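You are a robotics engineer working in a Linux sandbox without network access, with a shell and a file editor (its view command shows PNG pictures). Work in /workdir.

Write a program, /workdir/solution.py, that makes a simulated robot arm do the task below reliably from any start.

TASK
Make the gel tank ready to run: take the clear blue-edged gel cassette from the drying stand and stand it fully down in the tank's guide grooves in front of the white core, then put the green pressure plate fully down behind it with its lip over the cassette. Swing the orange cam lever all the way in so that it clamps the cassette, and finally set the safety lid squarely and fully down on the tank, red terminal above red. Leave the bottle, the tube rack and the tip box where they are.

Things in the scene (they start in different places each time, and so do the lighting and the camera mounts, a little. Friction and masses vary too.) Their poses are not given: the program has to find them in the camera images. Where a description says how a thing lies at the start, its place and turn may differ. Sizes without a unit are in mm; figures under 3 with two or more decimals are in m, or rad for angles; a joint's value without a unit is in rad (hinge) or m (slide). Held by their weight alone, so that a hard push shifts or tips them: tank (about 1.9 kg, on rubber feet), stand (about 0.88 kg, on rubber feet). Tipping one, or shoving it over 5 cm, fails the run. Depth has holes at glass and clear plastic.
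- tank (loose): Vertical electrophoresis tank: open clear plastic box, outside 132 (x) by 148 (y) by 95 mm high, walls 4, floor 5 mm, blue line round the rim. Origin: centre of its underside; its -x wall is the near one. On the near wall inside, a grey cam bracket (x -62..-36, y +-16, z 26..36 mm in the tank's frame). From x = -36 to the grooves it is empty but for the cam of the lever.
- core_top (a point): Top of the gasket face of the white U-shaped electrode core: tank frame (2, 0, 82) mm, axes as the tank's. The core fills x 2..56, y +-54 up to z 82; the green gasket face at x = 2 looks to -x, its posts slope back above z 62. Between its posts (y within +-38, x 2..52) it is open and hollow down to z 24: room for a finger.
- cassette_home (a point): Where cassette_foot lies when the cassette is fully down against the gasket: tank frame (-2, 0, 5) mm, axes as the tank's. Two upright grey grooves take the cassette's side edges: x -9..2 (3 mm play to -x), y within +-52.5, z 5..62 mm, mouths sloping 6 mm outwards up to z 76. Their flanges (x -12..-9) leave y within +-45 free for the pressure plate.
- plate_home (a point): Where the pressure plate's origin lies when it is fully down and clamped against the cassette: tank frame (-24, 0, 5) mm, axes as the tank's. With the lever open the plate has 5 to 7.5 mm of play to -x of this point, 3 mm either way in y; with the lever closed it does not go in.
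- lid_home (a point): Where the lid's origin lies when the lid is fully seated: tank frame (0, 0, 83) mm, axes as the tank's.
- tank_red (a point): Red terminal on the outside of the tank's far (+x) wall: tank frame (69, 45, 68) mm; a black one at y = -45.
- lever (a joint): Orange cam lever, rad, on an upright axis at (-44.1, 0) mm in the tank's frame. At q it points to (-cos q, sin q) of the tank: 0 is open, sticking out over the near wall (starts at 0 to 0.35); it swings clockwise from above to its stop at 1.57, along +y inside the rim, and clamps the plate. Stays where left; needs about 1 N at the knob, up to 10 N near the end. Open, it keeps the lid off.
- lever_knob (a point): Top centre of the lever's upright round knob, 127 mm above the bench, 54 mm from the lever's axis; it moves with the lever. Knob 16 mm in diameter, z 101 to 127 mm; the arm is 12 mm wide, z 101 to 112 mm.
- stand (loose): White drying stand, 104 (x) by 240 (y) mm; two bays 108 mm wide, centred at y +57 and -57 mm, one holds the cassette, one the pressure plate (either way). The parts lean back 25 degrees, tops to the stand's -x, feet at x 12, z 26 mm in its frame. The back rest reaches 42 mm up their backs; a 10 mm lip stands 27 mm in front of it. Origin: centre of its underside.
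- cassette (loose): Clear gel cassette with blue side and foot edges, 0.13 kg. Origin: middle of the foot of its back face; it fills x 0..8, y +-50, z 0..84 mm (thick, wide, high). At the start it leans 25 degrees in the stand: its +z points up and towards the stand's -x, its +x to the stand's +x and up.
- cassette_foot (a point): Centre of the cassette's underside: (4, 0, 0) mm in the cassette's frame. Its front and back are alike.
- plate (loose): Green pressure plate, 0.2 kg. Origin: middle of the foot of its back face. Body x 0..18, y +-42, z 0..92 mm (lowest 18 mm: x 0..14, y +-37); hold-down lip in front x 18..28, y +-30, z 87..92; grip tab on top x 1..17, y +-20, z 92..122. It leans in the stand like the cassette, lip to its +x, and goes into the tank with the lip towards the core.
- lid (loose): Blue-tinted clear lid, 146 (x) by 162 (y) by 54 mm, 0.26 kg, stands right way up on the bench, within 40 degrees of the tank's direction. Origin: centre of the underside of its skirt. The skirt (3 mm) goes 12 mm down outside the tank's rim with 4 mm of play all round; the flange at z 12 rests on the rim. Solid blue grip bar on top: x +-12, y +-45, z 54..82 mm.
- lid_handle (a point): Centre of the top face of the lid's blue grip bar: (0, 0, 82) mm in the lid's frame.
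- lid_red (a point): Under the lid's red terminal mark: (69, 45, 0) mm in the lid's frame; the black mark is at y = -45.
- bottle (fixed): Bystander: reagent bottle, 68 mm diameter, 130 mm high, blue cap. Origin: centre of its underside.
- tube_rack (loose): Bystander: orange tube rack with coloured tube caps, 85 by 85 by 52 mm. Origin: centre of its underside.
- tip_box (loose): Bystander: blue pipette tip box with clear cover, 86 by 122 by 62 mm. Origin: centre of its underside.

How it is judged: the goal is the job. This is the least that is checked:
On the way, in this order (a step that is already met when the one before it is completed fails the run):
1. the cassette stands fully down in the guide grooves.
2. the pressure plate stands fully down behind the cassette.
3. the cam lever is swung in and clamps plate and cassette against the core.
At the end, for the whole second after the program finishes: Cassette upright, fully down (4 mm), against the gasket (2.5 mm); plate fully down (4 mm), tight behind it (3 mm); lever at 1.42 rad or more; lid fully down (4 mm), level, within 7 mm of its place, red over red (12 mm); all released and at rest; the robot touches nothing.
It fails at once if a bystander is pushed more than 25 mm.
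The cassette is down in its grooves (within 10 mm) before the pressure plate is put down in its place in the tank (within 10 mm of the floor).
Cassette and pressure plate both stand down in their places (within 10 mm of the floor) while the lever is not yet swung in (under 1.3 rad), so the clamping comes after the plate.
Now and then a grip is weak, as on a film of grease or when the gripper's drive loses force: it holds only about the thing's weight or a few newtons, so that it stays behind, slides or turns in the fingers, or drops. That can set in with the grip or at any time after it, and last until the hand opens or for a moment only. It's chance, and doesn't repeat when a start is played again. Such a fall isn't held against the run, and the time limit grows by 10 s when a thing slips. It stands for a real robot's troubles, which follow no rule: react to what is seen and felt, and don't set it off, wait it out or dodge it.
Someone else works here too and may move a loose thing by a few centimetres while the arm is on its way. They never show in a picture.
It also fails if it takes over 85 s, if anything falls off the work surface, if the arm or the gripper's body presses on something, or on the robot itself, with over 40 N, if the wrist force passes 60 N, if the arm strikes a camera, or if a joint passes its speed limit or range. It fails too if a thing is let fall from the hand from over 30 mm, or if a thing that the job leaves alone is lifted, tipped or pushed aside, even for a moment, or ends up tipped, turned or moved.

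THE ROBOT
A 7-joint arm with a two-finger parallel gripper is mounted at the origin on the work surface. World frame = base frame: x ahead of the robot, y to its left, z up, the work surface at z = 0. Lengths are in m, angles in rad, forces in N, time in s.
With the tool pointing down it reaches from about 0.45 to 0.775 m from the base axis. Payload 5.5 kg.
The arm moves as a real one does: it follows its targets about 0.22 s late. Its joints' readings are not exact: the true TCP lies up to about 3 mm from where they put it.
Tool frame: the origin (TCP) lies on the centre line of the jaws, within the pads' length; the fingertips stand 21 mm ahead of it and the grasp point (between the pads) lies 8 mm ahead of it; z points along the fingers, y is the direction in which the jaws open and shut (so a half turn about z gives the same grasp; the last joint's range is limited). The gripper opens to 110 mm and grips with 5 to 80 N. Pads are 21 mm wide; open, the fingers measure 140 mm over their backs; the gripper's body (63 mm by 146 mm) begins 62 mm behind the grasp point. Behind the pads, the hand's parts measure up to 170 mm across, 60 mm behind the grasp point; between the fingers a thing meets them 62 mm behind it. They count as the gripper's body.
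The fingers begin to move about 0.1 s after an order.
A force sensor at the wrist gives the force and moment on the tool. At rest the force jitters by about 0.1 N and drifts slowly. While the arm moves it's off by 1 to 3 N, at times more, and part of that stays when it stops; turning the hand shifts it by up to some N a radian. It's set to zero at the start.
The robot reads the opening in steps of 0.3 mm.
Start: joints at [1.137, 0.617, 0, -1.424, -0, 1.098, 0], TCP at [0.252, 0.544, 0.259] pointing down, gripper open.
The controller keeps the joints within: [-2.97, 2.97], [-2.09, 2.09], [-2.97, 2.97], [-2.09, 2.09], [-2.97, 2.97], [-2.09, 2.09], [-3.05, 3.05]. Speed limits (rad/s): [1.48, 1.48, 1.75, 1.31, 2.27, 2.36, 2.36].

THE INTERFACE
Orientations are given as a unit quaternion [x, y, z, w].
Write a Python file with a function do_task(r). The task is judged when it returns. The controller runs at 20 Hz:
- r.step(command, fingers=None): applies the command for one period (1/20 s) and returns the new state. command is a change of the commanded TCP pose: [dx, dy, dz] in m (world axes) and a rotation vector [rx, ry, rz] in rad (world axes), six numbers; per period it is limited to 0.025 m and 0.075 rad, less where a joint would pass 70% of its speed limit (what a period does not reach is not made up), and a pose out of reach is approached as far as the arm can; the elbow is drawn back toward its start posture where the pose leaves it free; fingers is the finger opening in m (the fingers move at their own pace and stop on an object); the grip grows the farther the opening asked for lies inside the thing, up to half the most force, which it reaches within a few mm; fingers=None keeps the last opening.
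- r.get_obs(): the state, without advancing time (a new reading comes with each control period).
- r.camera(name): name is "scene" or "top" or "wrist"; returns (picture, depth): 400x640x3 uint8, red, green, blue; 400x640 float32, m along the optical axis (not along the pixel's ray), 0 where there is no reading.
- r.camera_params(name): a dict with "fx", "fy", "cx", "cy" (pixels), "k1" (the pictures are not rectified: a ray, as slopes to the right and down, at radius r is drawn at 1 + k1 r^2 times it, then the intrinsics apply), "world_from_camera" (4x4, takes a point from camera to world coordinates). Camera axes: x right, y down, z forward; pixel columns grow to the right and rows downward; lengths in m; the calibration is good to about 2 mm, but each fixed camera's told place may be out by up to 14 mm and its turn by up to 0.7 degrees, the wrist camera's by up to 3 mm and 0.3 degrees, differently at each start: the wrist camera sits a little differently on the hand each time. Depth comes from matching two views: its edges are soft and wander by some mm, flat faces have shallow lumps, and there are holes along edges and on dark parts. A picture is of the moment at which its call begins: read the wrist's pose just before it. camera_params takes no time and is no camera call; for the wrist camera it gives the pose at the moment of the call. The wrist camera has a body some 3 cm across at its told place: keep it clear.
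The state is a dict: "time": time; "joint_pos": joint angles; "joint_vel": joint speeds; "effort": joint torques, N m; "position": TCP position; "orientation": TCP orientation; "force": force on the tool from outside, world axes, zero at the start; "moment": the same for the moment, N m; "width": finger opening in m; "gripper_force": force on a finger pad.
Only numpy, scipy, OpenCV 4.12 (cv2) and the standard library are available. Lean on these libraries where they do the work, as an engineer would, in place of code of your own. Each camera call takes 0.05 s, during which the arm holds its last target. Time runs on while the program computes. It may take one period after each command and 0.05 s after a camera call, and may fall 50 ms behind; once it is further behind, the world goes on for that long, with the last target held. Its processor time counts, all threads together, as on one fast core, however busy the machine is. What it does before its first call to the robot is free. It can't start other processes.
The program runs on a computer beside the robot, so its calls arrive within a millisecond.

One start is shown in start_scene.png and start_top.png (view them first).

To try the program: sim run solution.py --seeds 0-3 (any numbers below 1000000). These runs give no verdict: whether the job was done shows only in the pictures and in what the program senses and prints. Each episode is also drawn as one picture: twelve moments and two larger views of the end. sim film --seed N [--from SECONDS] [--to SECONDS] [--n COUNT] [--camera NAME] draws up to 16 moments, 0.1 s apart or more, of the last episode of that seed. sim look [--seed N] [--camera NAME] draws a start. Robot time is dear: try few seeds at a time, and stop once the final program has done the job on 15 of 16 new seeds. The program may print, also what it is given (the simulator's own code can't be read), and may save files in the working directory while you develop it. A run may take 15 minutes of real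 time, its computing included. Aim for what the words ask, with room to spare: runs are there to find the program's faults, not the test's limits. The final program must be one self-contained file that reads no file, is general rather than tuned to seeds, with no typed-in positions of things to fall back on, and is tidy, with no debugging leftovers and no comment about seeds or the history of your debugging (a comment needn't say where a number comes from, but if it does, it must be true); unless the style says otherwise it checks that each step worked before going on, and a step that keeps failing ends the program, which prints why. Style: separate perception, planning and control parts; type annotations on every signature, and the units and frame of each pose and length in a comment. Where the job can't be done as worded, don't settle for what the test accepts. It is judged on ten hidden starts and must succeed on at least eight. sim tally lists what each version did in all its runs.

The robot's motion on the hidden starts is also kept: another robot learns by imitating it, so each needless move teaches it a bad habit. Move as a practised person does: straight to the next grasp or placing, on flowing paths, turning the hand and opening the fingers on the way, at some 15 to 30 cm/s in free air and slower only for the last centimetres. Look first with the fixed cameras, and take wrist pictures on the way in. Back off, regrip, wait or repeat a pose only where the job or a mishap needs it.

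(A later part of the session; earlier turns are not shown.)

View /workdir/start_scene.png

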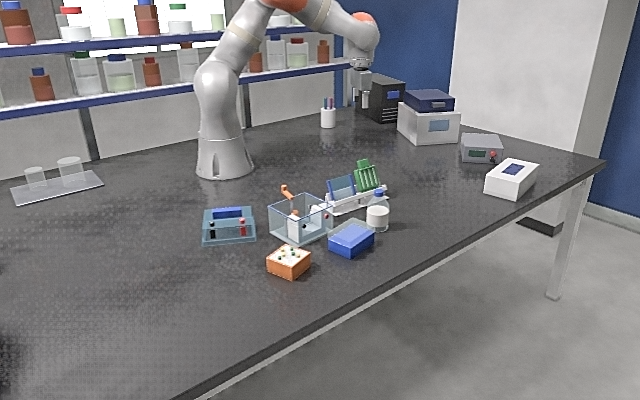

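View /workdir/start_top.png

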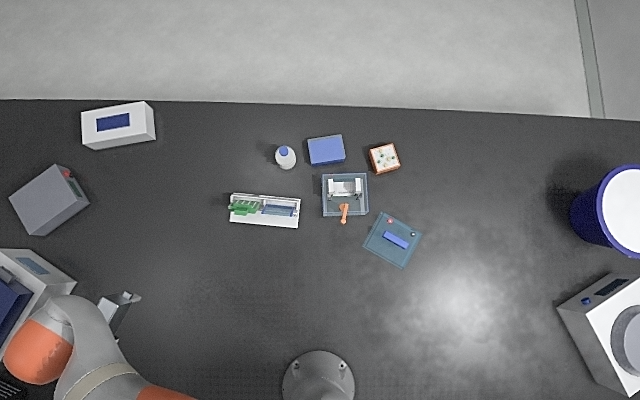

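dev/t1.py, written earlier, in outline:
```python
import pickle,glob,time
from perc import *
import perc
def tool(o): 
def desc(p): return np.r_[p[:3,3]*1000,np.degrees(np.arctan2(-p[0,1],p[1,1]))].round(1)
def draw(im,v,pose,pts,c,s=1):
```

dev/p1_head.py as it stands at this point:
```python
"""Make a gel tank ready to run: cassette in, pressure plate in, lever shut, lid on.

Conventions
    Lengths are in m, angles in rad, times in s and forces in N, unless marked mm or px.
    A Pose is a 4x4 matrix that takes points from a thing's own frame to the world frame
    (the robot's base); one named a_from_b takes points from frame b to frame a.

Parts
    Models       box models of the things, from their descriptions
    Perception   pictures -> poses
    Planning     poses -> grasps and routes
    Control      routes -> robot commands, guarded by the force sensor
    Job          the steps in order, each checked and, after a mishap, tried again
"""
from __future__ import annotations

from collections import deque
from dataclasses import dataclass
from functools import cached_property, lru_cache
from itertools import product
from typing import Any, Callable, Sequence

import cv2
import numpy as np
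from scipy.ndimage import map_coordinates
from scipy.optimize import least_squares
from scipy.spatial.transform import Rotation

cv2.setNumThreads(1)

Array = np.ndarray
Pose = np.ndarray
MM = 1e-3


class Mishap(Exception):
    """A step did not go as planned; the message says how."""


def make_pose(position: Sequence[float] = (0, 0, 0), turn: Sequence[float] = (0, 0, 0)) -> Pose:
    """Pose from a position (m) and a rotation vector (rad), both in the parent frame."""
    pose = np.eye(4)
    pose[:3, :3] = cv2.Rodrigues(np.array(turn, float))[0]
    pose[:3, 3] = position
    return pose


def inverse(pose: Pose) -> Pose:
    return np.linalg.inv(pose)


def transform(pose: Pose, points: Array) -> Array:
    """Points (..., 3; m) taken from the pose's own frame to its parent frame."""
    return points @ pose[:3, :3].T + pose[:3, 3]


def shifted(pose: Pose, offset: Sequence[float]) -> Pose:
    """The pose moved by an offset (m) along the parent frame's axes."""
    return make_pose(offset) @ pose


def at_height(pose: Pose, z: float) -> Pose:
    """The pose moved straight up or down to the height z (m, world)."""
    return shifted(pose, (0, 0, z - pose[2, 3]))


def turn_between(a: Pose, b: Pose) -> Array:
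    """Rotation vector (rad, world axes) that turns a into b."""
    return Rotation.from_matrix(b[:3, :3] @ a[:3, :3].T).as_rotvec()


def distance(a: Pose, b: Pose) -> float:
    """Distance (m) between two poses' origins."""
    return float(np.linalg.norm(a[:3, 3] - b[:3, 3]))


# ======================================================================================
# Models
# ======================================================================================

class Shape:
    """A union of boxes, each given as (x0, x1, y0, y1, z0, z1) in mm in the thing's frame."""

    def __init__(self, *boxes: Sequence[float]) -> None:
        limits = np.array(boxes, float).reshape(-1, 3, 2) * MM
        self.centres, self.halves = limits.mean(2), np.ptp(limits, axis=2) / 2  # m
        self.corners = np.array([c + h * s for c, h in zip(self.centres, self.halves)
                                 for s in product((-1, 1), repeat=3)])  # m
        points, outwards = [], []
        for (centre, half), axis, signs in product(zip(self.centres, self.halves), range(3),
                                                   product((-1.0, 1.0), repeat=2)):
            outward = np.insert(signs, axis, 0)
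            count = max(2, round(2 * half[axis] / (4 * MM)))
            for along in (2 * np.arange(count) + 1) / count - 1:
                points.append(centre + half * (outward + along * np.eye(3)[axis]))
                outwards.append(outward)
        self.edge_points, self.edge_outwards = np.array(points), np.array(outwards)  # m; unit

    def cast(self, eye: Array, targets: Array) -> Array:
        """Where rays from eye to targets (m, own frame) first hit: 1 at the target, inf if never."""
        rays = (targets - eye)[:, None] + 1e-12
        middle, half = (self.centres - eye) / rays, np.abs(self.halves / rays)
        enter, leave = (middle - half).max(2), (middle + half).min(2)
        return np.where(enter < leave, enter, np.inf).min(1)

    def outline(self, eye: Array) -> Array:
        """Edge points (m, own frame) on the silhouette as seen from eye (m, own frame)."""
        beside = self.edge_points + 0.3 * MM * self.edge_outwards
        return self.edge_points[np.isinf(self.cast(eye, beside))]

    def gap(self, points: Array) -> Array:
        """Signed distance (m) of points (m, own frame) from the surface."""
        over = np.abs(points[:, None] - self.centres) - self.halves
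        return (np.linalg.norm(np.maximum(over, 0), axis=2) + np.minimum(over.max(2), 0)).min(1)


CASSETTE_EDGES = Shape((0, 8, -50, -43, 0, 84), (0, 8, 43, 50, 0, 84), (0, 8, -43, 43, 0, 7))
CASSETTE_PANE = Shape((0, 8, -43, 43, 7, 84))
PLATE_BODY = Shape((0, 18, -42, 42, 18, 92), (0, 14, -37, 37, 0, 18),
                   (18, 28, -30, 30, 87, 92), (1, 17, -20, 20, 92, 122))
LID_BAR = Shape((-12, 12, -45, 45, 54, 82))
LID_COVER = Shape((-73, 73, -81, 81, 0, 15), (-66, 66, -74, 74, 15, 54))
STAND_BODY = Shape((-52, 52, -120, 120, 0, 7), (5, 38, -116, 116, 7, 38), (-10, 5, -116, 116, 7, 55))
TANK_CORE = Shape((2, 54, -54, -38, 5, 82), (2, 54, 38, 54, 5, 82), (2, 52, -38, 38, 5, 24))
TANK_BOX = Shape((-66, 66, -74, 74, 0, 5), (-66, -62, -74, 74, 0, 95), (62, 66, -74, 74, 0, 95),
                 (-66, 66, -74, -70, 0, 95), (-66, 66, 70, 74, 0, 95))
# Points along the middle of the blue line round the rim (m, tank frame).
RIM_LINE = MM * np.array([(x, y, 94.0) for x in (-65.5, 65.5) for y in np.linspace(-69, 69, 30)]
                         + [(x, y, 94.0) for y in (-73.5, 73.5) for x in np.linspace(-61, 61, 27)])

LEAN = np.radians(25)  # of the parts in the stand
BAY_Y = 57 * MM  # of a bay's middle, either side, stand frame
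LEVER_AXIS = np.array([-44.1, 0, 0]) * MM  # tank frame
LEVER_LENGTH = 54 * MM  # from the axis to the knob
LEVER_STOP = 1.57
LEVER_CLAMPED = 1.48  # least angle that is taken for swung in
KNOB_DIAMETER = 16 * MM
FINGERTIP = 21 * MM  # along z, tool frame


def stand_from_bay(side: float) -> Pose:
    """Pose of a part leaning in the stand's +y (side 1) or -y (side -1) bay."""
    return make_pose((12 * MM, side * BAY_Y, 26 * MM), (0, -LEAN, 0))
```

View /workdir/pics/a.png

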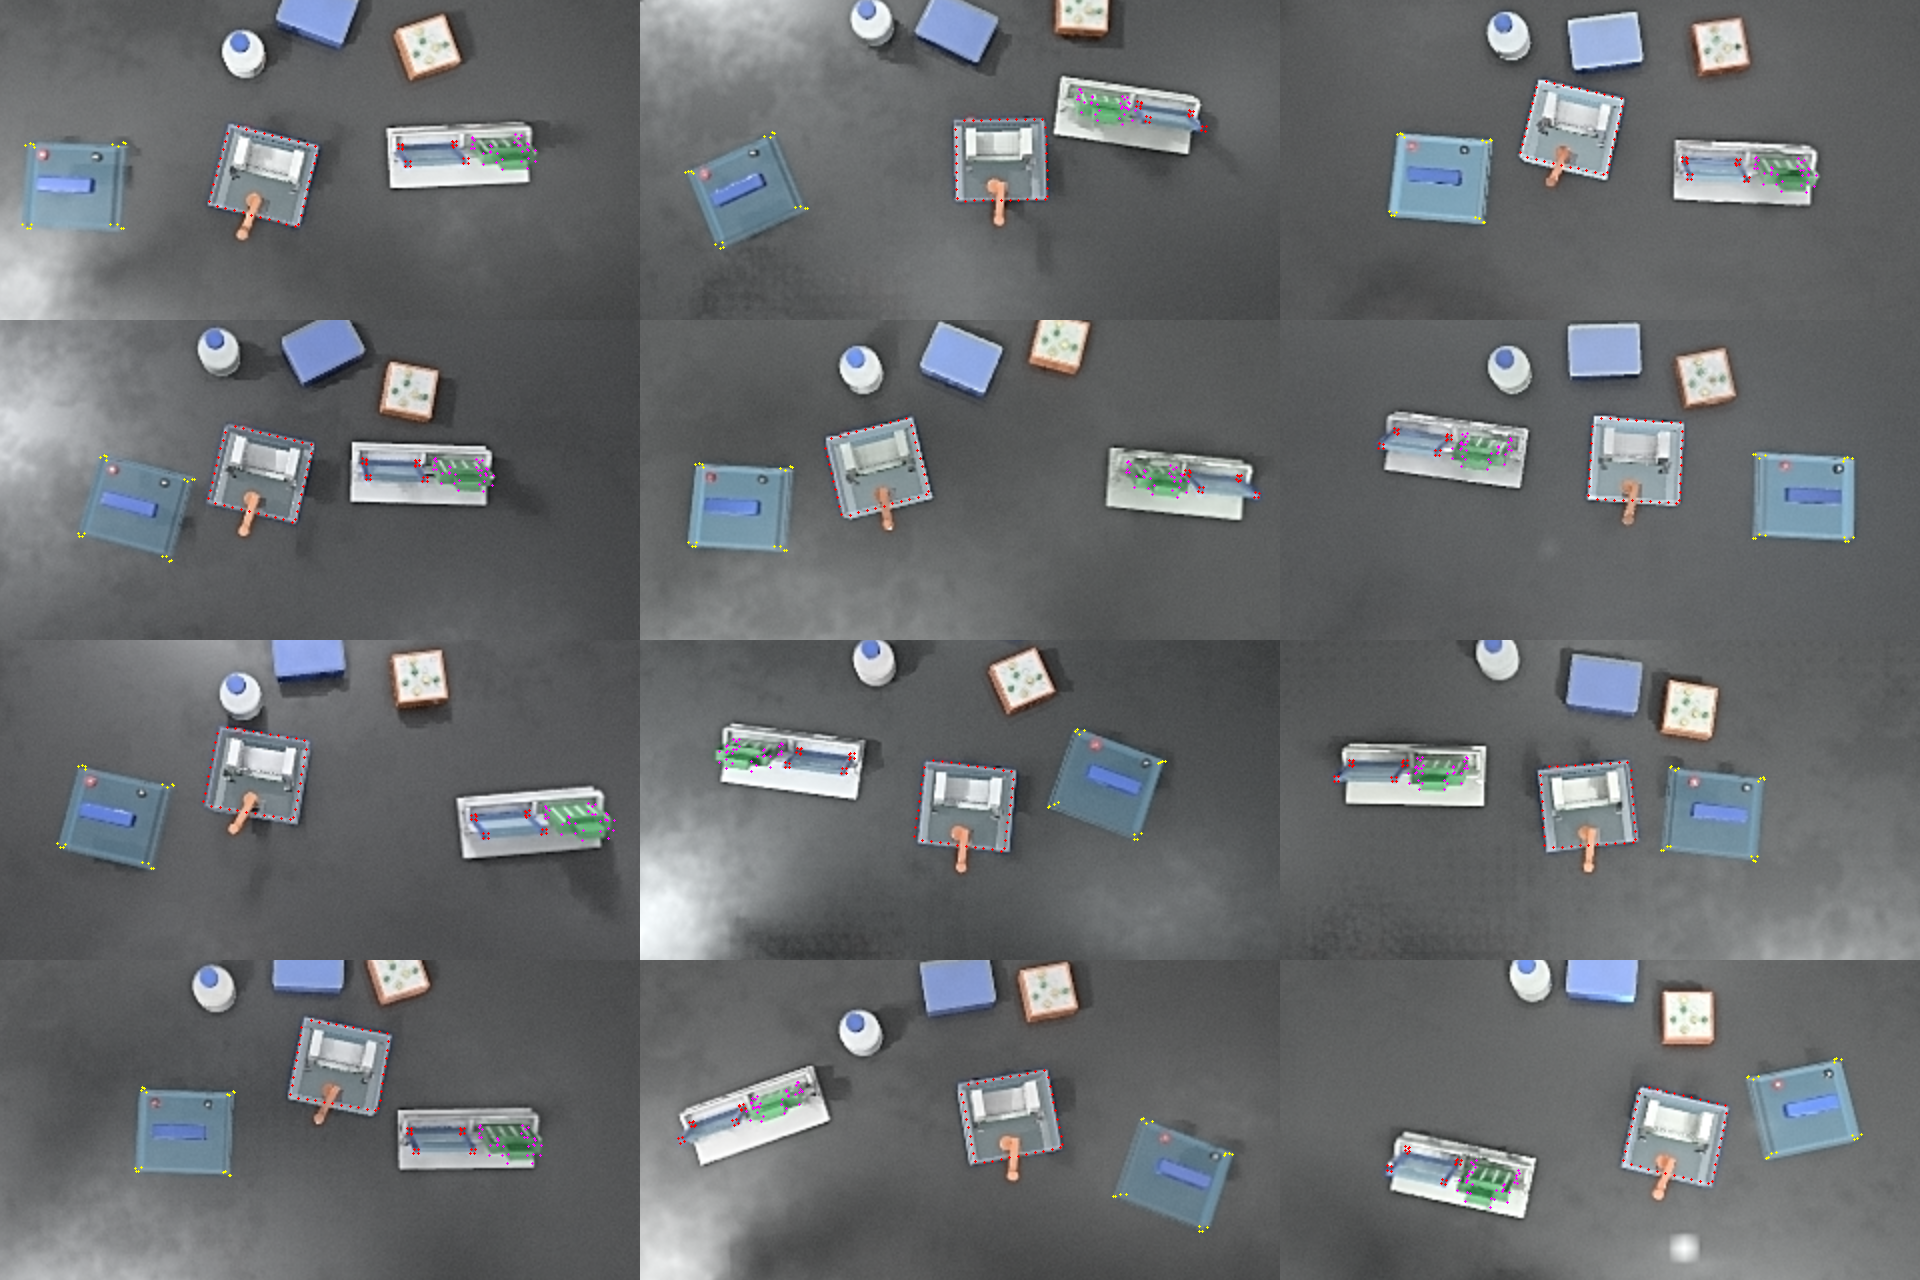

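```bash
cd /workdir; cat > dev/t2.py <<'E'
from t1 import *
d=pickle.load(open(sorted(glob.glob('data/start_*'))[0],'rb')); p,im,dep=d['top']
v=View(im,dep,p,p['world_from_camera'],tool(d['obs']))
tank=survey_tank(v); c,pl=survey_stand(v); lid=survey_lid(v,tank)
p,im2,dep=d['wrist']; m=calibrate_mount(View(im2,dep,p,p['world_from_camera'],tool(d['obs'])))
shots,log=pickle.load(open('data/probe1.pkl','rb')); T=[]
for tag,o,p,im,dep in shots:
    t=tool(o); v=View(im,dep,p,shifted(p['world_from_camera'],t[:3,:3]@m),t); im=im.copy()
    for n,g,see,L in [('tank',tank,see_tank,LOOSE_ON_BENCH),('cas',c,see_cassette,LOOSE_UPRIGHT),('plate',pl,see_plate,LOOSE_UPRIGHT),('lid',lid,see_lid,LOOSE_ON_BENCH)]:
        t0=time.process_time(); DEBUG.clear()
        g=v.on_bench(g) if n in('tank','lid') else shifted(v.on_bench(g),(0,0,0.026))
        r=locate(v,see(v,g),g,L); t1=time.process_time()
        if DEBUG:
            _,pose,ol,ag,sh=DEBUG[-1]; print(tag,n,r is not None,desc(pose),'%.2f %.2f  %.0fms'%(ag,sh,(t1-t0)*1000),lever_angle(v,pose) if n=='tank' else ''); draw(im,v,pose,ol,(255,0,0) if r is not None else (255,255,0))
    T.append(im[:340])
cv2.imwrite('pics/a.png',np.vstack([np.hstack(T[i:i+3]) for i in (0,3,7)])[...,::-1])
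E
python3 dev/t2.py
```

View /workdir/pics/a.png

```text
lid_hi lid True [504.7 399.5  -3.5  -2. ] 0.99 1.00  28ms 
lid lid True [505.5 400.   -3.3  -1.5] 0.90 1.00  41ms 
tank_hi_mov tank True [519.3  74.   -2.5 -13.5] 0.94 0.42  29ms 0.28703281348622833
tank_hi tank True [519.   73.1  -3.1 -13.5] 0.99 0.79  40ms 0.13967652328837765
tank tank True [517.6  73.7  -3.  -13.4] 0.70 0.73  38ms 0.1472206838309446
lever tank True [519.1  74.7  -2.8 -13.4] 0.79 0.88  37ms None
stand_hi_mov tank True [518.2  74.7  -2.9 -13.5] 1.00 0.35  41ms None
stand_hi_mov cas True [ 577.9 -192.6   24.4    5.2] 0.82 0.37  35ms 
stand_hi cas True [ 568.3 -197.    24.     1.9] 0.82 0.88  27ms 
stand_hi plate True [ 572.7 -313.3   23.5    2.3] 1.00 0.52  24ms 
cass cas True [ 568.1 -196.    24.1    2.4] 0.78 0.85  31ms 
cass plate True [ 573.2 -312.1   23.9    2.7] 0.91 0.46  32ms 
plate cas True [ 567.5 -196.    23.8    2.3] 0.84 0.35  26ms 
plate plate True [ 572.6 -310.2   23.5    3.3] 0.91 0.76  27ms
```

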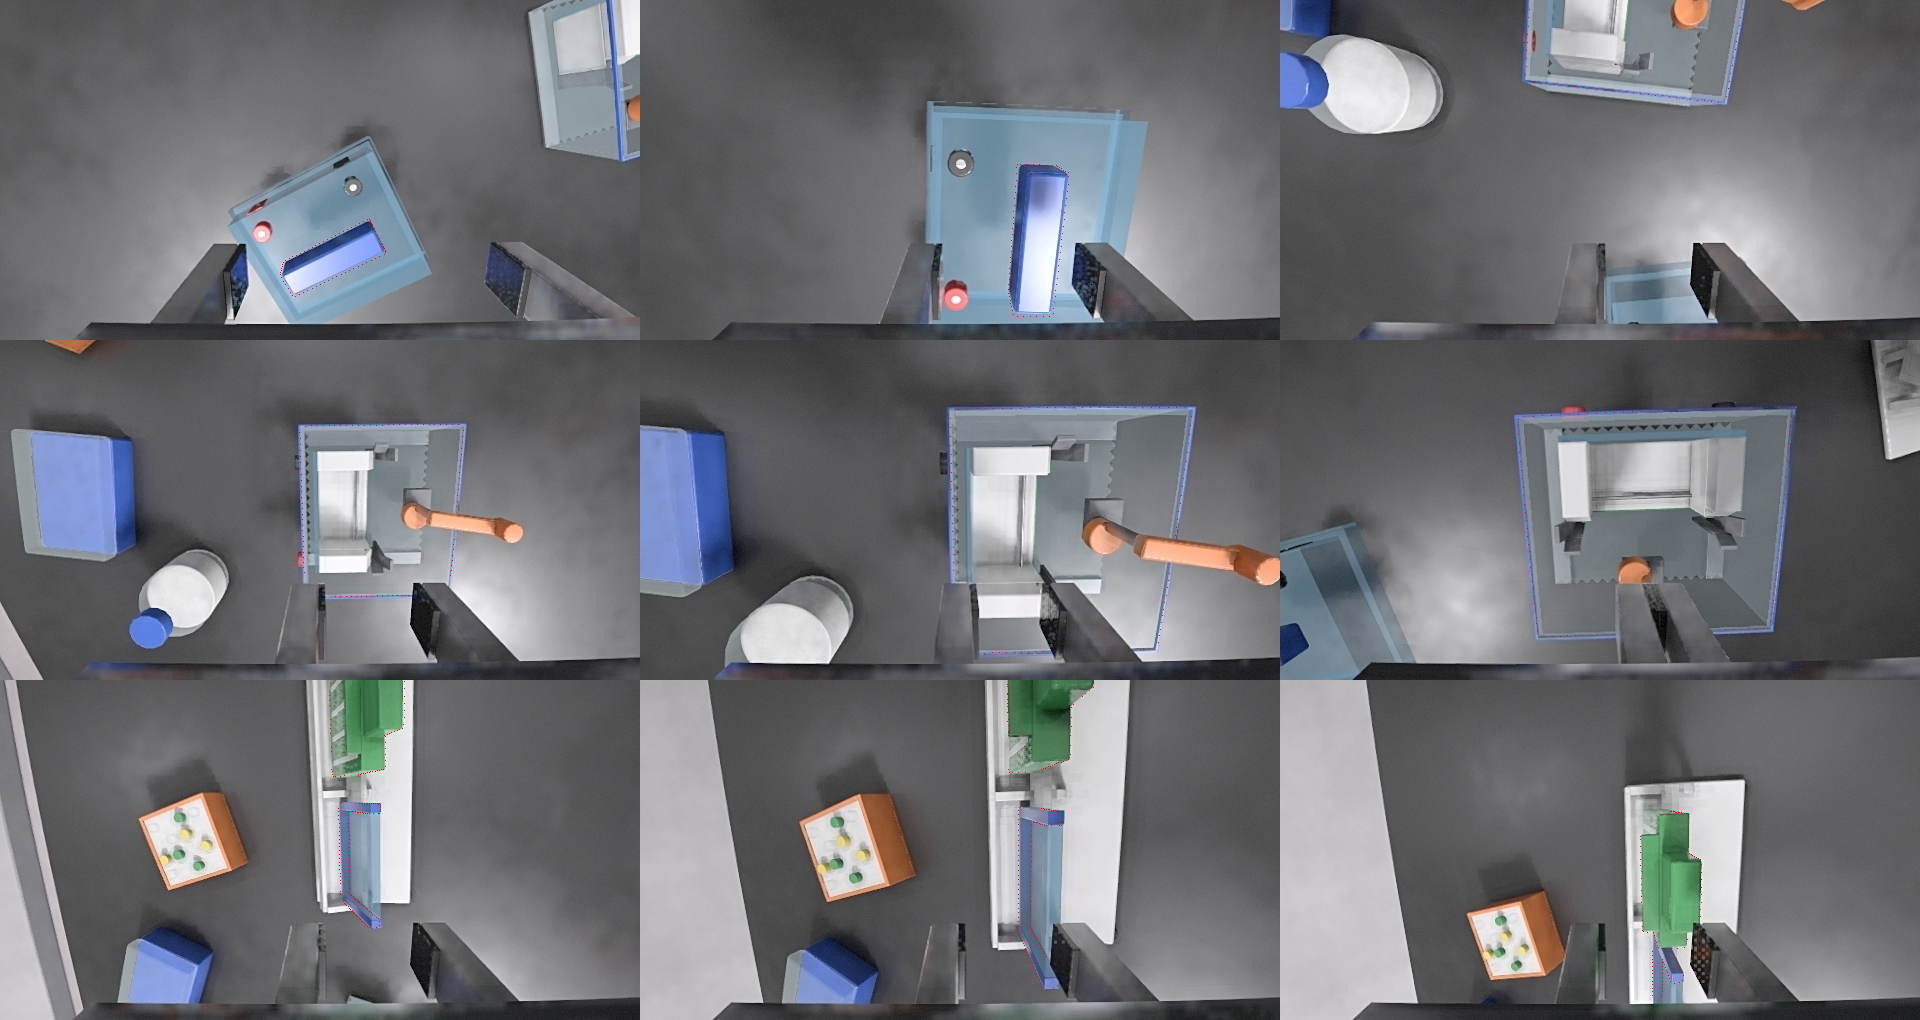

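```bash
cd /workdir; cat > dev/t3.py <<'E'
from t1 import *
d=pickle.load(open(sorted(glob.glob('data/start_*'))[0],'rb'))
p,im2,dep=d['wrist']; m=calibrate_mount(View(im2,dep,p,p['world_from_camera'],tool(d['obs'])))
shots,log=pickle.load(open('data/probe1.pkl','rb')); T=[]
for tag,o,p,im,dep in shots:
    t=tool(o); v=View(im,dep,p,shifted(p['world_from_camera'],t[:3,:3]@m),t)
    if tag in('tank_hi','tank','lever'):
        ev=see_tank(v,None); vv,uu=np.nonzero(ev.distances==0); r=pixel_rays(*v.lens)[vv,uu]@v.camera[:3,:3].T
        g=v.on_bench(make_pose((.519,.074,0),(0,0,np.radians(-13.5))))
        for z in (0.092,0.0935,0.095):
            P=v.camera[:3,3]+r*((g[2,3]+z-v.camera[2,3])/r[:,2])[:,None]
            def res(q):
                L=transform(inverse(g@make_pose((q[0],q[1],0),(0,0,q[2]))),P); return np.maximum(abs(L[:,0])-q[3],abs(L[:,1])-q[4])
            s=least_squares(res,[0,0,0,.066,.074],loss='cauchy',f_scale=0.0007); print(tag,z,s.x*1000)
    if tag in('stand_hi','cass'):
        g=make_pose((.5682,-.1965,.024),(0,0,np.radians(2.3)))@make_pose(turn=(0,-LEAN,0))
        Y,Z=np.meshgrid(np.arange(-60,60,.2),np.arange(95,-10,-.2)); P=np.dstack([np.full_like(Y,8),Y,Z])*MM
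        u,w=v.pixels(*np.moveaxis(transform(v.from_world@g,P),2,0)); a=cv2.remap(im,u.astype(np.float32),w.astype(np.float32),1)
        for z in range(0,90,10): a[int((95-z)*5),::4]=(255,0,0)
        for y in (-50,-43,43,50): a[::4,int((y+60)*5)]=(255,0,0)
        T.append(a)
    if tag=='lid':
        g=make_pose((.505,.4,-.0033),(0,0,np.radians(-1.7)))
        Y,X=np.meshgrid(np.arange(-60,60,.2),np.arange(52.5,-52.5,-.2)); P=np.dstack([X,Y,np.full_like(Y,82)])*MM
        u,w=v.pixels(*np.moveaxis(transform(v.from_world@g,P),2,0)); im=im.copy(); im[dep==0]//=2; a=cv2.remap(im,u.astype(np.float32),w.astype(np.float32),1)
        for z in (-12,12): a[int((52.5-z)*5),::4]=(255,0,0)
        for y in (-45,45): a[::4,int((y+60)*5)]=(255,0,0)
        T.append(a); print(np.nanmedian(v.heights[(v.heights>0.075)&(v.heights<0.09)]))
cv2.imwrite('pics/a.png',np.hstack(T)[...,::-1])
E
python3 dev/t3.py
```

View /workdir/pics/a.png

```text
0.08195324
tank_hi 0.092 [-0.406  0.164 -1.238 66.961 74.943]
tank_hi 0.0935 [-0.137 -0.128 -1.237 66.597 74.536]
tank_hi 0.095 [ 0.132 -0.42  -1.236 66.234 74.129]
tank 0.092 [-1.299  0.887 -1.172 67.357 75.316]
tank 0.0935 [-0.815  0.466 -1.173 66.815 74.71 ]
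tank 0.095 [-0.331  0.046 -1.175 66.274 74.104]
lever 0.092 [-1.568 -0.012  0.357 67.365 75.289]
lever 0.0935 [-1.192  0.231  0.357 66.822 74.682]
lever 0.095 [-0.817  0.474  0.358 66.279 74.076]
```

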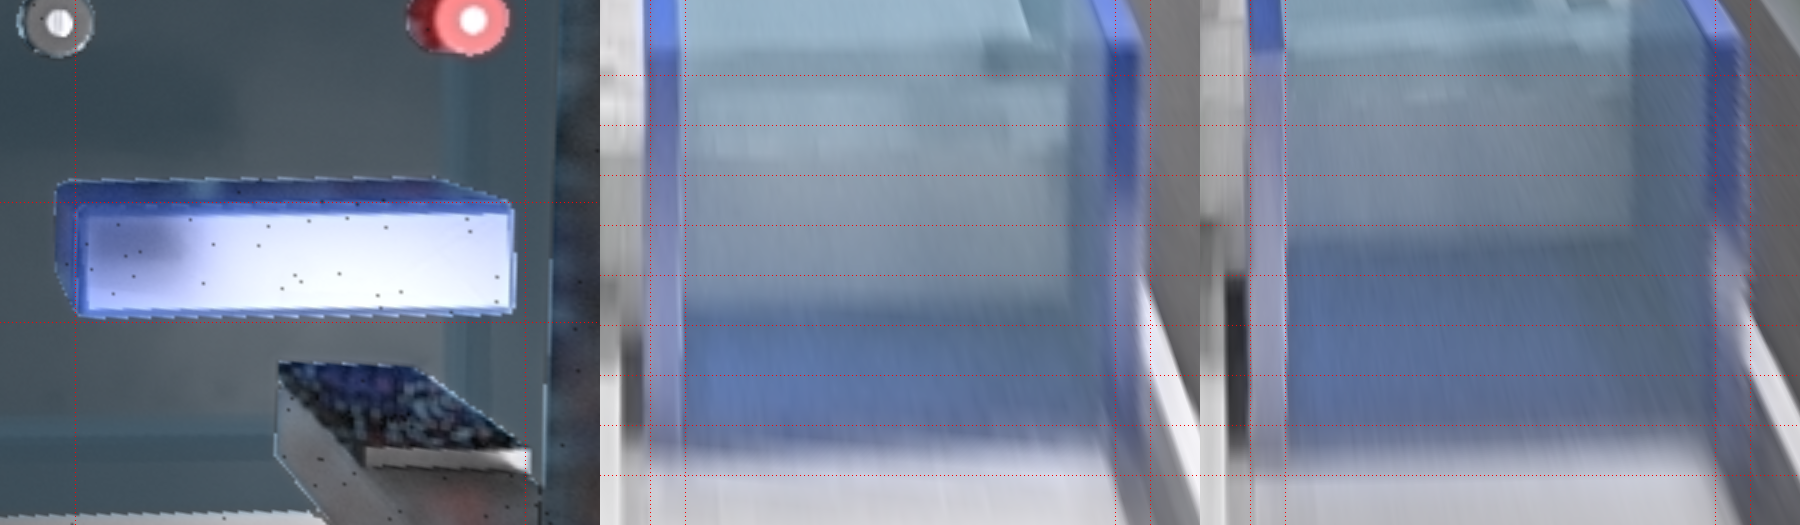

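```bash
cd /workdir; python3 - <<'E'
s=open('dev/p1_head.py').read()
s=s.replace("(x, y, 94.0) for x in (-65.5, 65.5)","(x, y, 95.0) for x in (-66.25, 66.25)").replace("(x, y, 94.0) for y in (-73.5, 73.5)","(x, y, 95.0) for y in (-74.1, 74.1)")
s=s.replace("LID_BAR = Shape((-12, 12, -45, 45, 54, 82))","LID_BAR = Shape((-11.3, 11.3, -44.3, 44.3, 54, 82))  # its rounded edges make it look this narrow")
open('dev/p1_head.py','w').write(s)
E
cat > dev/p3_plan.py <<'E'
# ======================================================================================
# Planning
# ======================================================================================

TOOL_DOWN = np.diag([-1.0, 1.0, -1.0, 1.0])  # tool pointing down at heading 0, jaws along y
GRASP_POINT = 8 * MM  # along z, tool frame
WRIST_CENTRE = np.array([0, 0, -0.263])  # tool frame
SHOULDER = np.array([0, 0, 0.36])  # world
LEAST_REACH = 0.425  # from shoulder to wrist centre, with the elbow short of its limit
MOST_TWIST = 2.75  # of the hand from the arm's own bearing, short of the last joint's limit

TRAVEL_SPEED, APPROACH_SPEED, INSERT_SPEED, CREEP_SPEED = 0.28, 0.16, 0.09, 0.004  # m/s
TURN_SPEED = 1.0  # rad/s
CLEAR_HEIGHT = 0.16  # what is this high (world) passes over everything on the bench
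BUMP_FORCE, TOUCH_FORCE, LEVER_FORCE = 9.0, 3.0, 14.0


@dataclass(frozen=True)
class Part:
    """A thing to be carried to the tank."""
    name: str
    see: Callable[[View, Pose], Evidence]
    grip_point: tuple[float, float, float]  # between the pads (m, part's frame)
    grip_headings: tuple[float, ...]  # the hand's possible turns about the part's z
    grip_width: float
    home: tuple[float, float, float]  # the origin when in place (m, tank frame)
    entry_height: float  # of the origin (m, tank frame), from which it goes straight down


CASSETTE = Part("cassette", see_cassette, (4 * MM, 0, 70 * MM), (np.pi / 2, -np.pi / 2), 8 * MM,
                (-7 * MM, 0, 5 * MM), 0.115)
PLATE = Part("plate", see_plate, (9 * MM, 0, 108.5 * MM), (0.0,), 40 * MM, (-27.3 * MM, 0, 5 * MM), 0.125)
LID = Part("lid", see_lid, (0, 0, 70 * MM), (np.pi / 2, -np.pi / 2), 24 * MM, (0, 0, 83 * MM), 0.14)


@dataclass(frozen=True)
class Waypoint:
    pose: Pose  # of the tool, world
    speed: float  # on the way here (m/s)
    opening: float  # of the fingers on arrival
    force: float = BUMP_FORCE  # a change of the wrist force that stops the arm on the way here
    gate: bool = False  # the last place that is safe if the target has been moved


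Route = list[Waypoint]


def hand_coordinates(tool: Pose) -> Array:
    """The tool's pose (world) as x, y, z (m), tilt about x and y, and heading (rad).

    A straight line in these never turns the hand through the last joint's limit.
    """
    axis = np.cross([0, 0, -1], tool[:3, 2])
    tilt = axis / np.sinc(np.arccos(np.clip(-tool[2, 2], -1, 1)) / np.pi)
    level = make_pose(turn=-tilt) @ tool @ TOOL_DOWN
    return np.r_[tool[:3, 3], tilt[:2], np.arctan2(level[1, 0], level[0, 0])]


def hand_pose(coordinates: Array) -> Pose:
    """The tool's pose (world) from its hand coordinates."""
    return (make_pose(coordinates[:3], (*coordinates[3:5], 0)) @ make_pose(turn=(0, 0, coordinates[5]))
            @ TOOL_DOWN)


def part_from_tool(part: Part, heading: float, skew: float = 0.0) -> Pose:
    """The tool's pose in the frame of the part that it grips, pitched by skew (rad) about the part's y."""
    return (make_pose(part.grip_point, (0, skew, 0)) @ make_pose(turn=(0, 0, heading)) @ TOOL_DOWN
            @ make_pose((0, 0, -GRASP_POINT)))


def choose_heading(part: Part, pose: Pose, tank: Pose, tool: Pose) -> float:
    """The grip's heading that turns the hand least and suits both the part and the tank (all world)."""
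    def effort(heading: float) -> float:
        hands = [hand_coordinates(place @ part_from_tool(part, heading)) for place in (pose, tank)]
        twist = max(abs(hand[5] - np.arctan2(hand[1], hand[0])) for hand in hands)
        return abs(hands[0][5] - hand_coordinates(tool)[5]) + 100 * max(0.0, twist - MOST_TWIST)
    return min(part.grip_headings, key=effort)


def plan_grasp(part: Part, pose: Pose, heading: float) -> tuple[Pose, Pose]:
    """The tool's pose for the grasp, and the pose of the part once it is gripped (all world).

    Near the robot the hand cannot lean as far as the parts do. It then takes the plate's tab
    askew, and rocks the cassette forward on its foot as the jaws shut.
    """
    for ease in np.linspace(0, LEAN, 26):
        if part is PLATE:
            gripped, grip = pose, part_from_tool(part, heading, ease)
        else:
            toe = np.array([part.grip_width, 0, 0])  # m, part's frame
            gripped, grip = pose @ make_pose(toe, (0, ease, 0)) @ make_pose(-toe), part_from_tool(part, heading)
        wrist = transform(gripped @ grip, WRIST_CENTRE - (0, 0, 0.045))
        if np.linalg.norm(wrist - SHOULDER) >= LEAST_REACH or pose[2, 2] > 0.99:
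            break
    return gripped @ grip, gripped


def route_to_grasp(part: Part, pose: Pose, heading: float) -> Route:
    """Over the part at pose (world), then down along the fingers."""
    grasp, gripped = plan_grasp(part, pose, heading)
    rocked = np.linalg.norm((gripped - pose) @ (0, 0, part.grip_point[2] + 0.014, 1))
    opening = part.grip_width + 0.028 + 2 * rocked
    gate = grasp @ make_pose((0, 0, -0.045))
    above = at_height(gate, max(gate[2, 3] + 0.03, CLEAR_HEIGHT + FINGERTIP + 0.02))
    return [Waypoint(above, TRAVEL_SPEED, opening), Waypoint(gate, APPROACH_SPEED, opening, gate=True),
            Waypoint(grasp, INSERT_SPEED, opening)]


def route_to_seat(part: Part, start: Pose, tool_from_part: Pose, tank: Pose, seat: Pose, squeeze: float) -> Route:
    """From the grasp at start up, across and down until the part touches its seat (all world)."""
    seated = seat @ inverse(tool_from_part)
    rise = seated[2, 3] - seat[2, 3]  # of the tool above the part's origin
    above = at_height(seated, CLEAR_HEIGHT + rise)
    free = shifted(start, (0, 0, 0.05))
    raised = hand_coordinates(at_height(start, above[2, 3]))
    raised[3:5] = hand_coordinates(seated)[3:5]
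    return [Waypoint(free, APPROACH_SPEED, squeeze), Waypoint(hand_pose(raised), TRAVEL_SPEED, squeeze),
            Waypoint(above, TRAVEL_SPEED, squeeze),
            Waypoint(at_height(seated, tank[2, 3] + part.entry_height + rise), APPROACH_SPEED, squeeze, gate=True),
            Waypoint(shifted(seated, (0, 0, 1.5 * MM)), INSERT_SPEED, squeeze),
            Waypoint(shifted(seated, (0, 0, -4 * MM)), CREEP_SPEED, squeeze, TOUCH_FORCE)]


def route_up(tool: Pose, opening: float, height: float) -> Route:
    """Straight up until the fingertips are at the height (m, world)."""
    return [Waypoint(at_height(tool, max(tool[2, 3], height + FINGERTIP)), APPROACH_SPEED, opening)]


KNOB_OPENING = 24 * MM  # the fingers straddle the knob and one of them pushes it


def knob_pose(tank: Pose, angle: float, fingertips: float = 0.109, ahead: float = 0.0) -> Pose:
    """The tool's pose (world) round the knob at a lever angle, with the jaws along its path.

    fingertips is their height (m, tank frame); ahead is an offset (m) along the path.
    """
    return (tank @ make_pose(LEVER_AXIS, (0, 0, -angle))
            @ make_pose((-LEVER_LENGTH, ahead, fingertips + FINGERTIP)) @ TOOL_DOWN)


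def route_to_knob(tank: Pose, angle: float) -> Route:
    return [Waypoint(knob_pose(tank, angle, 0.145), APPROACH_SPEED, KNOB_OPENING + 0.006, gate=True),
            Waypoint(knob_pose(tank, angle), INSERT_SPEED, KNOB_OPENING)]


def route_of_swing(tank: Pose, angle: float) -> Route:
    """Along the knob's arc from the angle, slowing as the cam bites, to just past the stop."""
    ahead = (KNOB_OPENING - KNOB_DIAMETER) / 2
    legs = [(a, 0.06) for a in np.linspace(min(angle, 1.35), 1.35, 10)] + [(1.52, 0.025), (LEVER_STOP + 0.03, 0.005)]
    return [Waypoint(knob_pose(tank, a, ahead=ahead), speed, KNOB_OPENING, LEVER_FORCE) for a, speed in legs]


E
cat > dev/p4_ctrl.py <<'E'
# ======================================================================================
# Control
# ======================================================================================

PERIOD = 0.05
TICK = PERIOD / 2  # of the path generator
SMOOTHING_TICKS = 12
LOOK_INTERVAL = 0.25
STEP_LIMITS = (0.025, 0.075)  # m and rad in one period
# Share of a command that the arm has yet to carry out 1, 2, ... periods later.
ARM_LAG = np.array([1.0, 0.927, 0.738, 0.537, 0.376, 0.257, 0.174, 0.116, 0.077, 0.051, 0.034, 0.022, 0.014, 0.009])
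GRIP_DEPTH = 2.0 * MM  # opening asked for inside a thing: firm, yet it slides before the wrist is overloaded


class Contact(Mishap):
    """The wrist felt more force than the route allows."""


def limited(vector: Array, most: float) -> Array:
    return vector * min(1.0, most / max(np.linalg.norm(vector), 1e-12))


class Arm:
    """Moves the tool along routes without stopping at their corners, and takes pictures on the way.

    A lead point runs along the straight legs, and the arm is sent its moving average. Both are
    hand coordinates followed by the finger opening.
    """

    def __init__(self, robot: Any) -> None:
        self.robot = robot
        self.state = robot.get_obs()
        self.command = self.tool  # the controller's target (world), as far as is known
        self.sent: deque[tuple[float, Array]] = deque(maxlen=len(ARM_LAG))  # time, command
        self.idle_force = np.zeros(3)  # the wrist's reading when nothing is touched (world)
        self.mount = np.zeros(3)  # correction to the wrist camera's place (m, tool frame)
        self.last_look = self.clock = self.time
        self.restart(self.tool, self.state["width"])

    @property
    def time(self) -> float:
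        return self.state["time"]

    @property
    def tool(self) -> Pose:
        """The tool's measured pose (world)."""
        return make_pose(self.state["position"], Rotation.from_quat(self.state["orientation"]).as_rotvec())

    @property
    def push(self) -> Array:
        """Force (N, world) on the tool from whatever it touches."""
        return self.state["force"] - self.idle_force

    @property
    def opening(self) -> float:
        """The finger opening last asked for."""
        return float(self.lead[6])

    def picture(self, camera: str = "wrist") -> View:
        self.state = self.robot.get_obs()
        tool, params = self.tool, self.robot.camera_params(camera)
        rgb, depth = self.robot.camera(camera)
        self.last_look, self.state = self.time, self.robot.get_obs()
        correction = tool[:3, :3] @ self.mount if camera == "wrist" else np.zeros(3)
        return View(rgb, depth, params, shifted(params["world_from_camera"], correction), tool)

    def restart(self, tool: Pose, opening: float) -> None:
        """Forget the path so far and begin the next one at rest at this pose (world)."""
        self.lead = np.r_[hand_coordinates(tool), opening]
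        self.trail = deque([self.lead] * SMOOTHING_TICKS, maxlen=SMOOTHING_TICKS)

    def send(self, target: Pose, opening: float) -> None:
        """Command one period toward the target (world)."""
        step = np.r_[limited(target[:3, 3] - self.command[:3, 3], STEP_LIMITS[0]),
                     limited(turn_between(self.command, target), STEP_LIMITS[1])]
        self.state = self.robot.step(step, opening)
        self.sent.append((self.time, step))
        self.nudge_command(step)

    def nudge_command(self, step: Array) -> None:
        self.command = make_pose(self.command[:3, 3] + step[:3], step[3:]) @ shifted(self.command, -self.command[:3, 3])

    def resync(self) -> None:
        """Allow for motion that the controller dropped at a joint's limits."""
        ages = [round((self.time - time) / PERIOD) for time, _ in self.sent]
        pending = np.interp(ages, range(len(ARM_LAG)), ARM_LAG, right=0) @ np.array([step for _, step in self.sent])
        tool = self.tool
        drift = np.r_[tool[:3, 3] - self.command[:3, 3], turn_between(self.command, tool)] + pending
        slack = 0.15 * max(np.linalg.norm(step[:3]) + 0.1 * np.linalg.norm(step[3:]) for _, step in self.sent) * 4.4
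        self.nudge_command(np.r_[drift[:3] - limited(drift[:3], 0.3 * MM + slack),
                                 drift[3:] - limited(drift[3:], 0.002 + 6 * slack)])

    def advance(self, route: Route, leg: int) -> int:
        """Move the lead point on by a tick; returns the leg it is then on."""
        left = TICK
        while left > 0 and leg < len(route):
            way = np.r_[hand_coordinates(route[leg].pose), route[leg].opening] - self.lead
            needs = max(np.linalg.norm(way[:3]) / route[leg].speed, np.linalg.norm(way[3:6]) / TURN_SPEED, 1e-9)
            self.lead = self.lead + way * min(1.0, left / needs)
            leg, left = leg + (needs <= left), left - needs
        self.trail.append(self.lead)
        return leg

    def follow(self, plan: Callable[[], Route], watch: Callable[[View], bool] | None = None,
               feel: Callable[[], None] | None = None, within: float | None = None) -> None:
        """Follow the route that plan gives, planning anew after each picture.

        watch gets the wrist pictures and says whether the route's target is in sight; the gate
        is not passed until it is. feel is called each period. Returns once the tool is within
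        so many m of the end or, if None, while still moving, so that the next route flows on.
        Raises Contact, with the arm stopped, if the force passes the leg's limit.
        """
        route, leg, sighted, waited = plan(), 0, watch is None, 0
        gate = next((i for i, waypoint in enumerate(route) if waypoint.gate), len(route))
        while True:
            look = watch is not None and self.time + PERIOD - self.last_look > LOOK_INTERVAL - TICK
            open_legs = route if sighted else route[:gate + 1]
            self.clock = max(self.clock, self.time - PERIOD)
            while self.clock < self.time + PERIOD + (TICK if look else 0) - TICK / 2:
                leg = self.advance(open_legs, min(leg, len(route) - 1))
                self.clock += TICK
            smooth = np.mean(self.trail, axis=0)
            self.send(hand_pose(smooth), smooth[6])
            self.guard(route[min(leg, len(route) - 1)].force)
            if feel is not None:
                feel()
            if leg == len(route) and (within is None or distance(self.tool, route[-1].pose) < within):
                return
            waited = waited + 1 if leg >= len(open_legs) else 0
            if waited > 25:
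                raise Mishap("the arm cannot reach its target" if sighted else "the target is not in sight")
            if look:
                sighted = watch(self.picture()) or sighted
                old_end, route = route[-1].pose, plan()
                if leg > gate and distance(old_end, route[-1].pose) > 8 * MM:
                    leg = gate
                    self.restart(self.command, smooth[6])

    def guard(self, limit: float) -> None:
        force = np.linalg.norm(self.push)
        if force > limit:
            self.halt()
            raise Contact(f"the hand met {force:.0f} N")
        if force < TOUCH_FORCE:
            self.resync()
            self.idle_force = self.idle_force + (0.1 * self.push if limit != LEVER_FORCE else 0)

    def halt(self) -> None:
        """Stop where the tool is now, easing off what it presses on."""
        ease = -limited(-self.push * 0.03 * MM, 0.5 * MM)
        self.restart(shifted(self.tool, ease), self.opening)
        self.send(hand_pose(self.lead), self.opening)

    def move_fingers(self, opening: float, done: Callable[[], bool]) -> bool:
        """Ask for the opening and hold the pose until done, or for 1 s; returns whether done."""
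        self.restart(hand_pose(self.lead), opening)
        for _ in range(20):
            self.send(hand_pose(self.lead), opening)
            if done():
                break
        self.idle_force, self.clock = self.state["force"], self.time
        return done()

    def grip(self, width: float) -> bool:
        """Shut the fingers on a thing of the width (m); returns whether they hold it."""
        return self.move_fingers(width - GRIP_DEPTH, lambda: self.state["gripper_force"] > 10 and self.holds(width))

    def holds(self, width: float) -> bool:
        return abs(self.state["width"] - width) < 1.5 * MM

    def release(self, opening: float) -> None:
        self.move_fingers(opening, lambda: self.state["width"] > opening - 6 * MM)


E
cat > dev/p5_job.py <<'E'
# ======================================================================================
# Job
# ======================================================================================

def D(p): return np.r_[p[:3,3]*1000, np.degrees(Rotation.from_matrix(p[:3,:3]).as_rotvec())].round(1)

class Job:
    def __init__(self, robot: Any) -> None:
        self.arm = Arm(robot)
        top = self.arm.picture("top")
        self.arm.mount = calibrate_mount(self.arm.picture())
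        self.tank = survey_tank(top)
        cassette, plate = survey_stand(top)
        self.poses = {CASSETTE: cassette, PLATE: plate, LID: survey_lid(top, self.tank)}
        self.poses = {p: at_height(x, 0.0 if p is LID else 0.026) for p, x in self.poses.items()}
        self.lever = 0.17
        self.held = np.eye(4)

    def log(self, *a):
        print(f"{self.arm.time:.2f}", *a)

    def watch_tank(self, view: View) -> bool:
        guess = view.on_bench(self.tank)
        tank = locate(view, see_tank(view, guess), guess, LOOSE_ON_BENCH)
        if tank is not None:
            self.tank = tank
            angle = lever_angle(view, tank)
            self.lever = self.lever if angle is None else angle
            self.log("tank", D(tank), angle, DEBUG[-1][3:])
        return tank is not None

    def watch_part(self, part: Part, view: View) -> bool:
        guess = self.poses[part]
        guess = view.on_bench(guess) if part is LID else shifted(view.on_bench(guess), (0, 0, 0.026))
        pose = locate(view, part.see(view, guess), guess, LOOSE_UPRIGHT)
        if pose is not None:
            self.poses[part] = pose
            self.log(part.name, D(pose), DEBUG[-1][3:])
        return pose is not None

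    def pick(self, part: Part) -> None:
        arm = self.arm
        heading = choose_heading(part, self.poses[part], self.tank, arm.tool)
        arm.follow(lambda: route_to_grasp(part, self.poses[part], heading),
                   lambda view: self.watch_part(part, view), within=1.5 * MM)
        if not arm.grip(part.grip_width):
            raise Mishap("no grip")
        grasp, gripped = plan_grasp(part, self.poses[part], heading)
        self.held = inverse(grasp) @ gripped
        self.log("gripped", arm.state["width"], arm.state["gripper_force"], arm.state["joint_pos"].round(2))

    def place(self, part: Part) -> None:
        arm = self.arm
        start, nominal = hand_pose(arm.lead), self.held

        def watch(view: View) -> bool:
            guess = view.tool @ self.held
            pose = fit(view, part.see(view, guess), guess, view.tool @ make_pose((0, 0, GRASP_POINT)), LOOSE_IN_HAND)
            if pose is not None:
                self.held = inverse(view.tool) @ pose
            self.log("  held", pose is not None, D(self.held @ inverse(nominal)), D(inverse(nominal) @ self.held)[:3], DEBUG[-1][3:], arm.state["width"], round(arm.state["gripper_force"], 1))
            return self.watch_tank(view)

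        def feel() -> None:
            if not arm.holds(part.grip_width):
                raise Mishap("dropped")

        try:
            arm.follow(lambda: route_to_seat(part, start, self.held, self.tank, self.tank @ make_pose(part.home), arm.opening),
                       watch, feel, within=0.5 * MM)
        except Contact as c:
            self.log(c, arm.push)
        off = inverse(self.tank @ make_pose(part.home)) @ arm.tool @ self.held
        self.log("seat", D(off))
        if off[2, 3] > 4 * MM:
            raise Mishap("jam")
        arm.release(part.grip_width + 0.013)
        up = route_up(hand_pose(arm.lead), arm.opening, 0.145 if part is not LID else 0.2)
        arm.follow(lambda: up, within=0.003 if part is LID else None)
        view = arm.picture()
        self.watch_tank(view)
        guess = self.tank @ make_pose(part.home)
        pose = fit(view, part.see(view, guess), guess, guess, LOOSE_ANYHOW)
        self.log("placed", None if pose is None else D(inverse(self.tank) @ pose), DEBUG[-1][3:])

    def swing(self) -> None:
        arm = self.arm
        arm.follow(lambda: route_to_knob(self.tank, self.lever), self.watch_tank, within=0.008)
        angle = self.lever
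        try:
            arm.follow(lambda: route_of_swing(self.tank, angle), self.watch_tank, within=0.3 * MM)
        except Contact as c:
            self.log(c, arm.push)
        arm.release(0.034)
        up = route_up(hand_pose(arm.lead), arm.opening, 0.15)
        arm.follow(lambda: up)
        self.watch_tank(arm.picture())

    def run(self) -> None:
        for part in (CASSETTE, PLATE):
            self.pick(part)
            self.place(part)
        self.swing()
        self.pick(LID)
        self.place(LID)


def do_task(r: Any) -> None:
    try:
        Job(r).run()
    except Mishap as mishap:
        print(f"Stopped: {mishap}")
E
cat > dev/rec_tail.py <<'E'


import pickle as _pk, time as _tm, hashlib as _h, traceback as _tb
_do = do_task
class _Rec:
    def __init__(s, r): s.r=r; s.frames=[]; s.states=[]; s.p=None
    def step(s, c, f=None):
        o=s.r.step(c,f); s.states.append((o,np.array(c),f)); return o
    def get_obs(s): s.o=s.r.get_obs(); return s.o
    def camera_params(s,n): s.p=s.r.camera_params(n); return s.p
    def camera(s,n):
        x=s.r.camera(n); s.frames.append((n,s.o,s.p)+tuple(x)); return x
_lines=[]
def print(*a): _lines.append(' '.join(str(x) for x in a))
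def do_task(r):
    import builtins
    np.set_printoptions(precision=2,suppress=True,linewidth=200,legacy='1.25')
    rec=_Rec(r)
    try: _do(rec)
    except Exception: print(_tb.format_exc())
    tag=_h.md5(rec.frames[0][2]['world_from_camera'].tobytes()).hexdigest()[:4]
    open('/workdir/data/log_%s.txt'%tag,'w').write('\n'.join(_lines)+'\n')
    builtins.print('tag',tag,'t=%.1f'%rec.states[-1][0]['time']); builtins.print('\n'.join([l for l in _lines if l[:1].isalpha() or 'seat' in l or 'placed' in l or '!' in l]))
    _pk.dump((rec.frames,rec.states),open('/workdir/data/run_%s.pkl'%tag,'wb'))
E
cat > dev/build.sh <<'E'
cd /workdir; cat dev/p1_head.py dev/p2_perc.py dev/p3_plan.py dev/p4_ctrl.py dev/p5_job.py > dev/sol.py; cat dev/sol.py dev/rec_tail.py > dev/rec.py
E
sh dev/build.sh; df -h /workdir | tail -1; time sim run dev/rec.py --seeds 0; cat data/log_*
```

```text
/dev/vda        252G  1.7G   80G   3% /
seed 0: ran (7.38 s, 1.08 s of it while the program computed)
  peaks (forces smoothed over 0.04 s; joint_speed as a share of its limit): {'wrist_N': 2.95, 'joint_speed': 0.59}
  printed:
    tag 490b t=6.1
    Stopped: the arm cannot reach its target
seed 0 drawn, picture: /workdir/pics/film_15_0.png
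1 run
3.13 cassette [ 567.6 -197.1   23.     0.7  -25.     3.4] (1.0, 0.35714285714285715)
3.38 cassette [ 567.1 -196.9   23.3    0.6  -25.     2.9] (0.9705882352941176, 0.544)
3.61 cassette [ 566.  -190.6   25.9    0.5  -25.     2.3] (0.9416666666666667, 0.642512077294686)
3.88 cassette [ 567.1 -197.1   23.8    0.4  -25.     1.9] (1.0, 0.3901098901098901)
4.11 cassette [ 567.  -197.1   24.     0.4  -25.     1.6] (1.0, 0.4140625)
4.37 cassette [ 567.  -197.2   24.2    0.3  -25.     1.4] (1.0, 0.36220472440944884)
4.62 cassette [ 567.  -197.1   24.2    0.3  -25.     1.5] (1.0, 0.36)
5.12 cassette [ 567.2 -196.7   24.2    0.4  -25.     1.8] (1.0, 0.3983739837398374)
5.39 cassette [ 567.3 -196.5   24.1    0.5  -25.     2.1] (0.98, 0.4065040650406504)
5.65 cassette [ 567.2 -196.8   24.2    0.4  -25.     1.8] (0.9803921568627451, 0.4146341463414634)
5.88 cassette [ 567.3 -196.8   24.3    0.4  -25.     1.9] (0.98, 0.4098360655737705)
Stopped: the arm cannot reach its target

real	0m37.723s
user	0m0.042s
sys	0m0.028s
```

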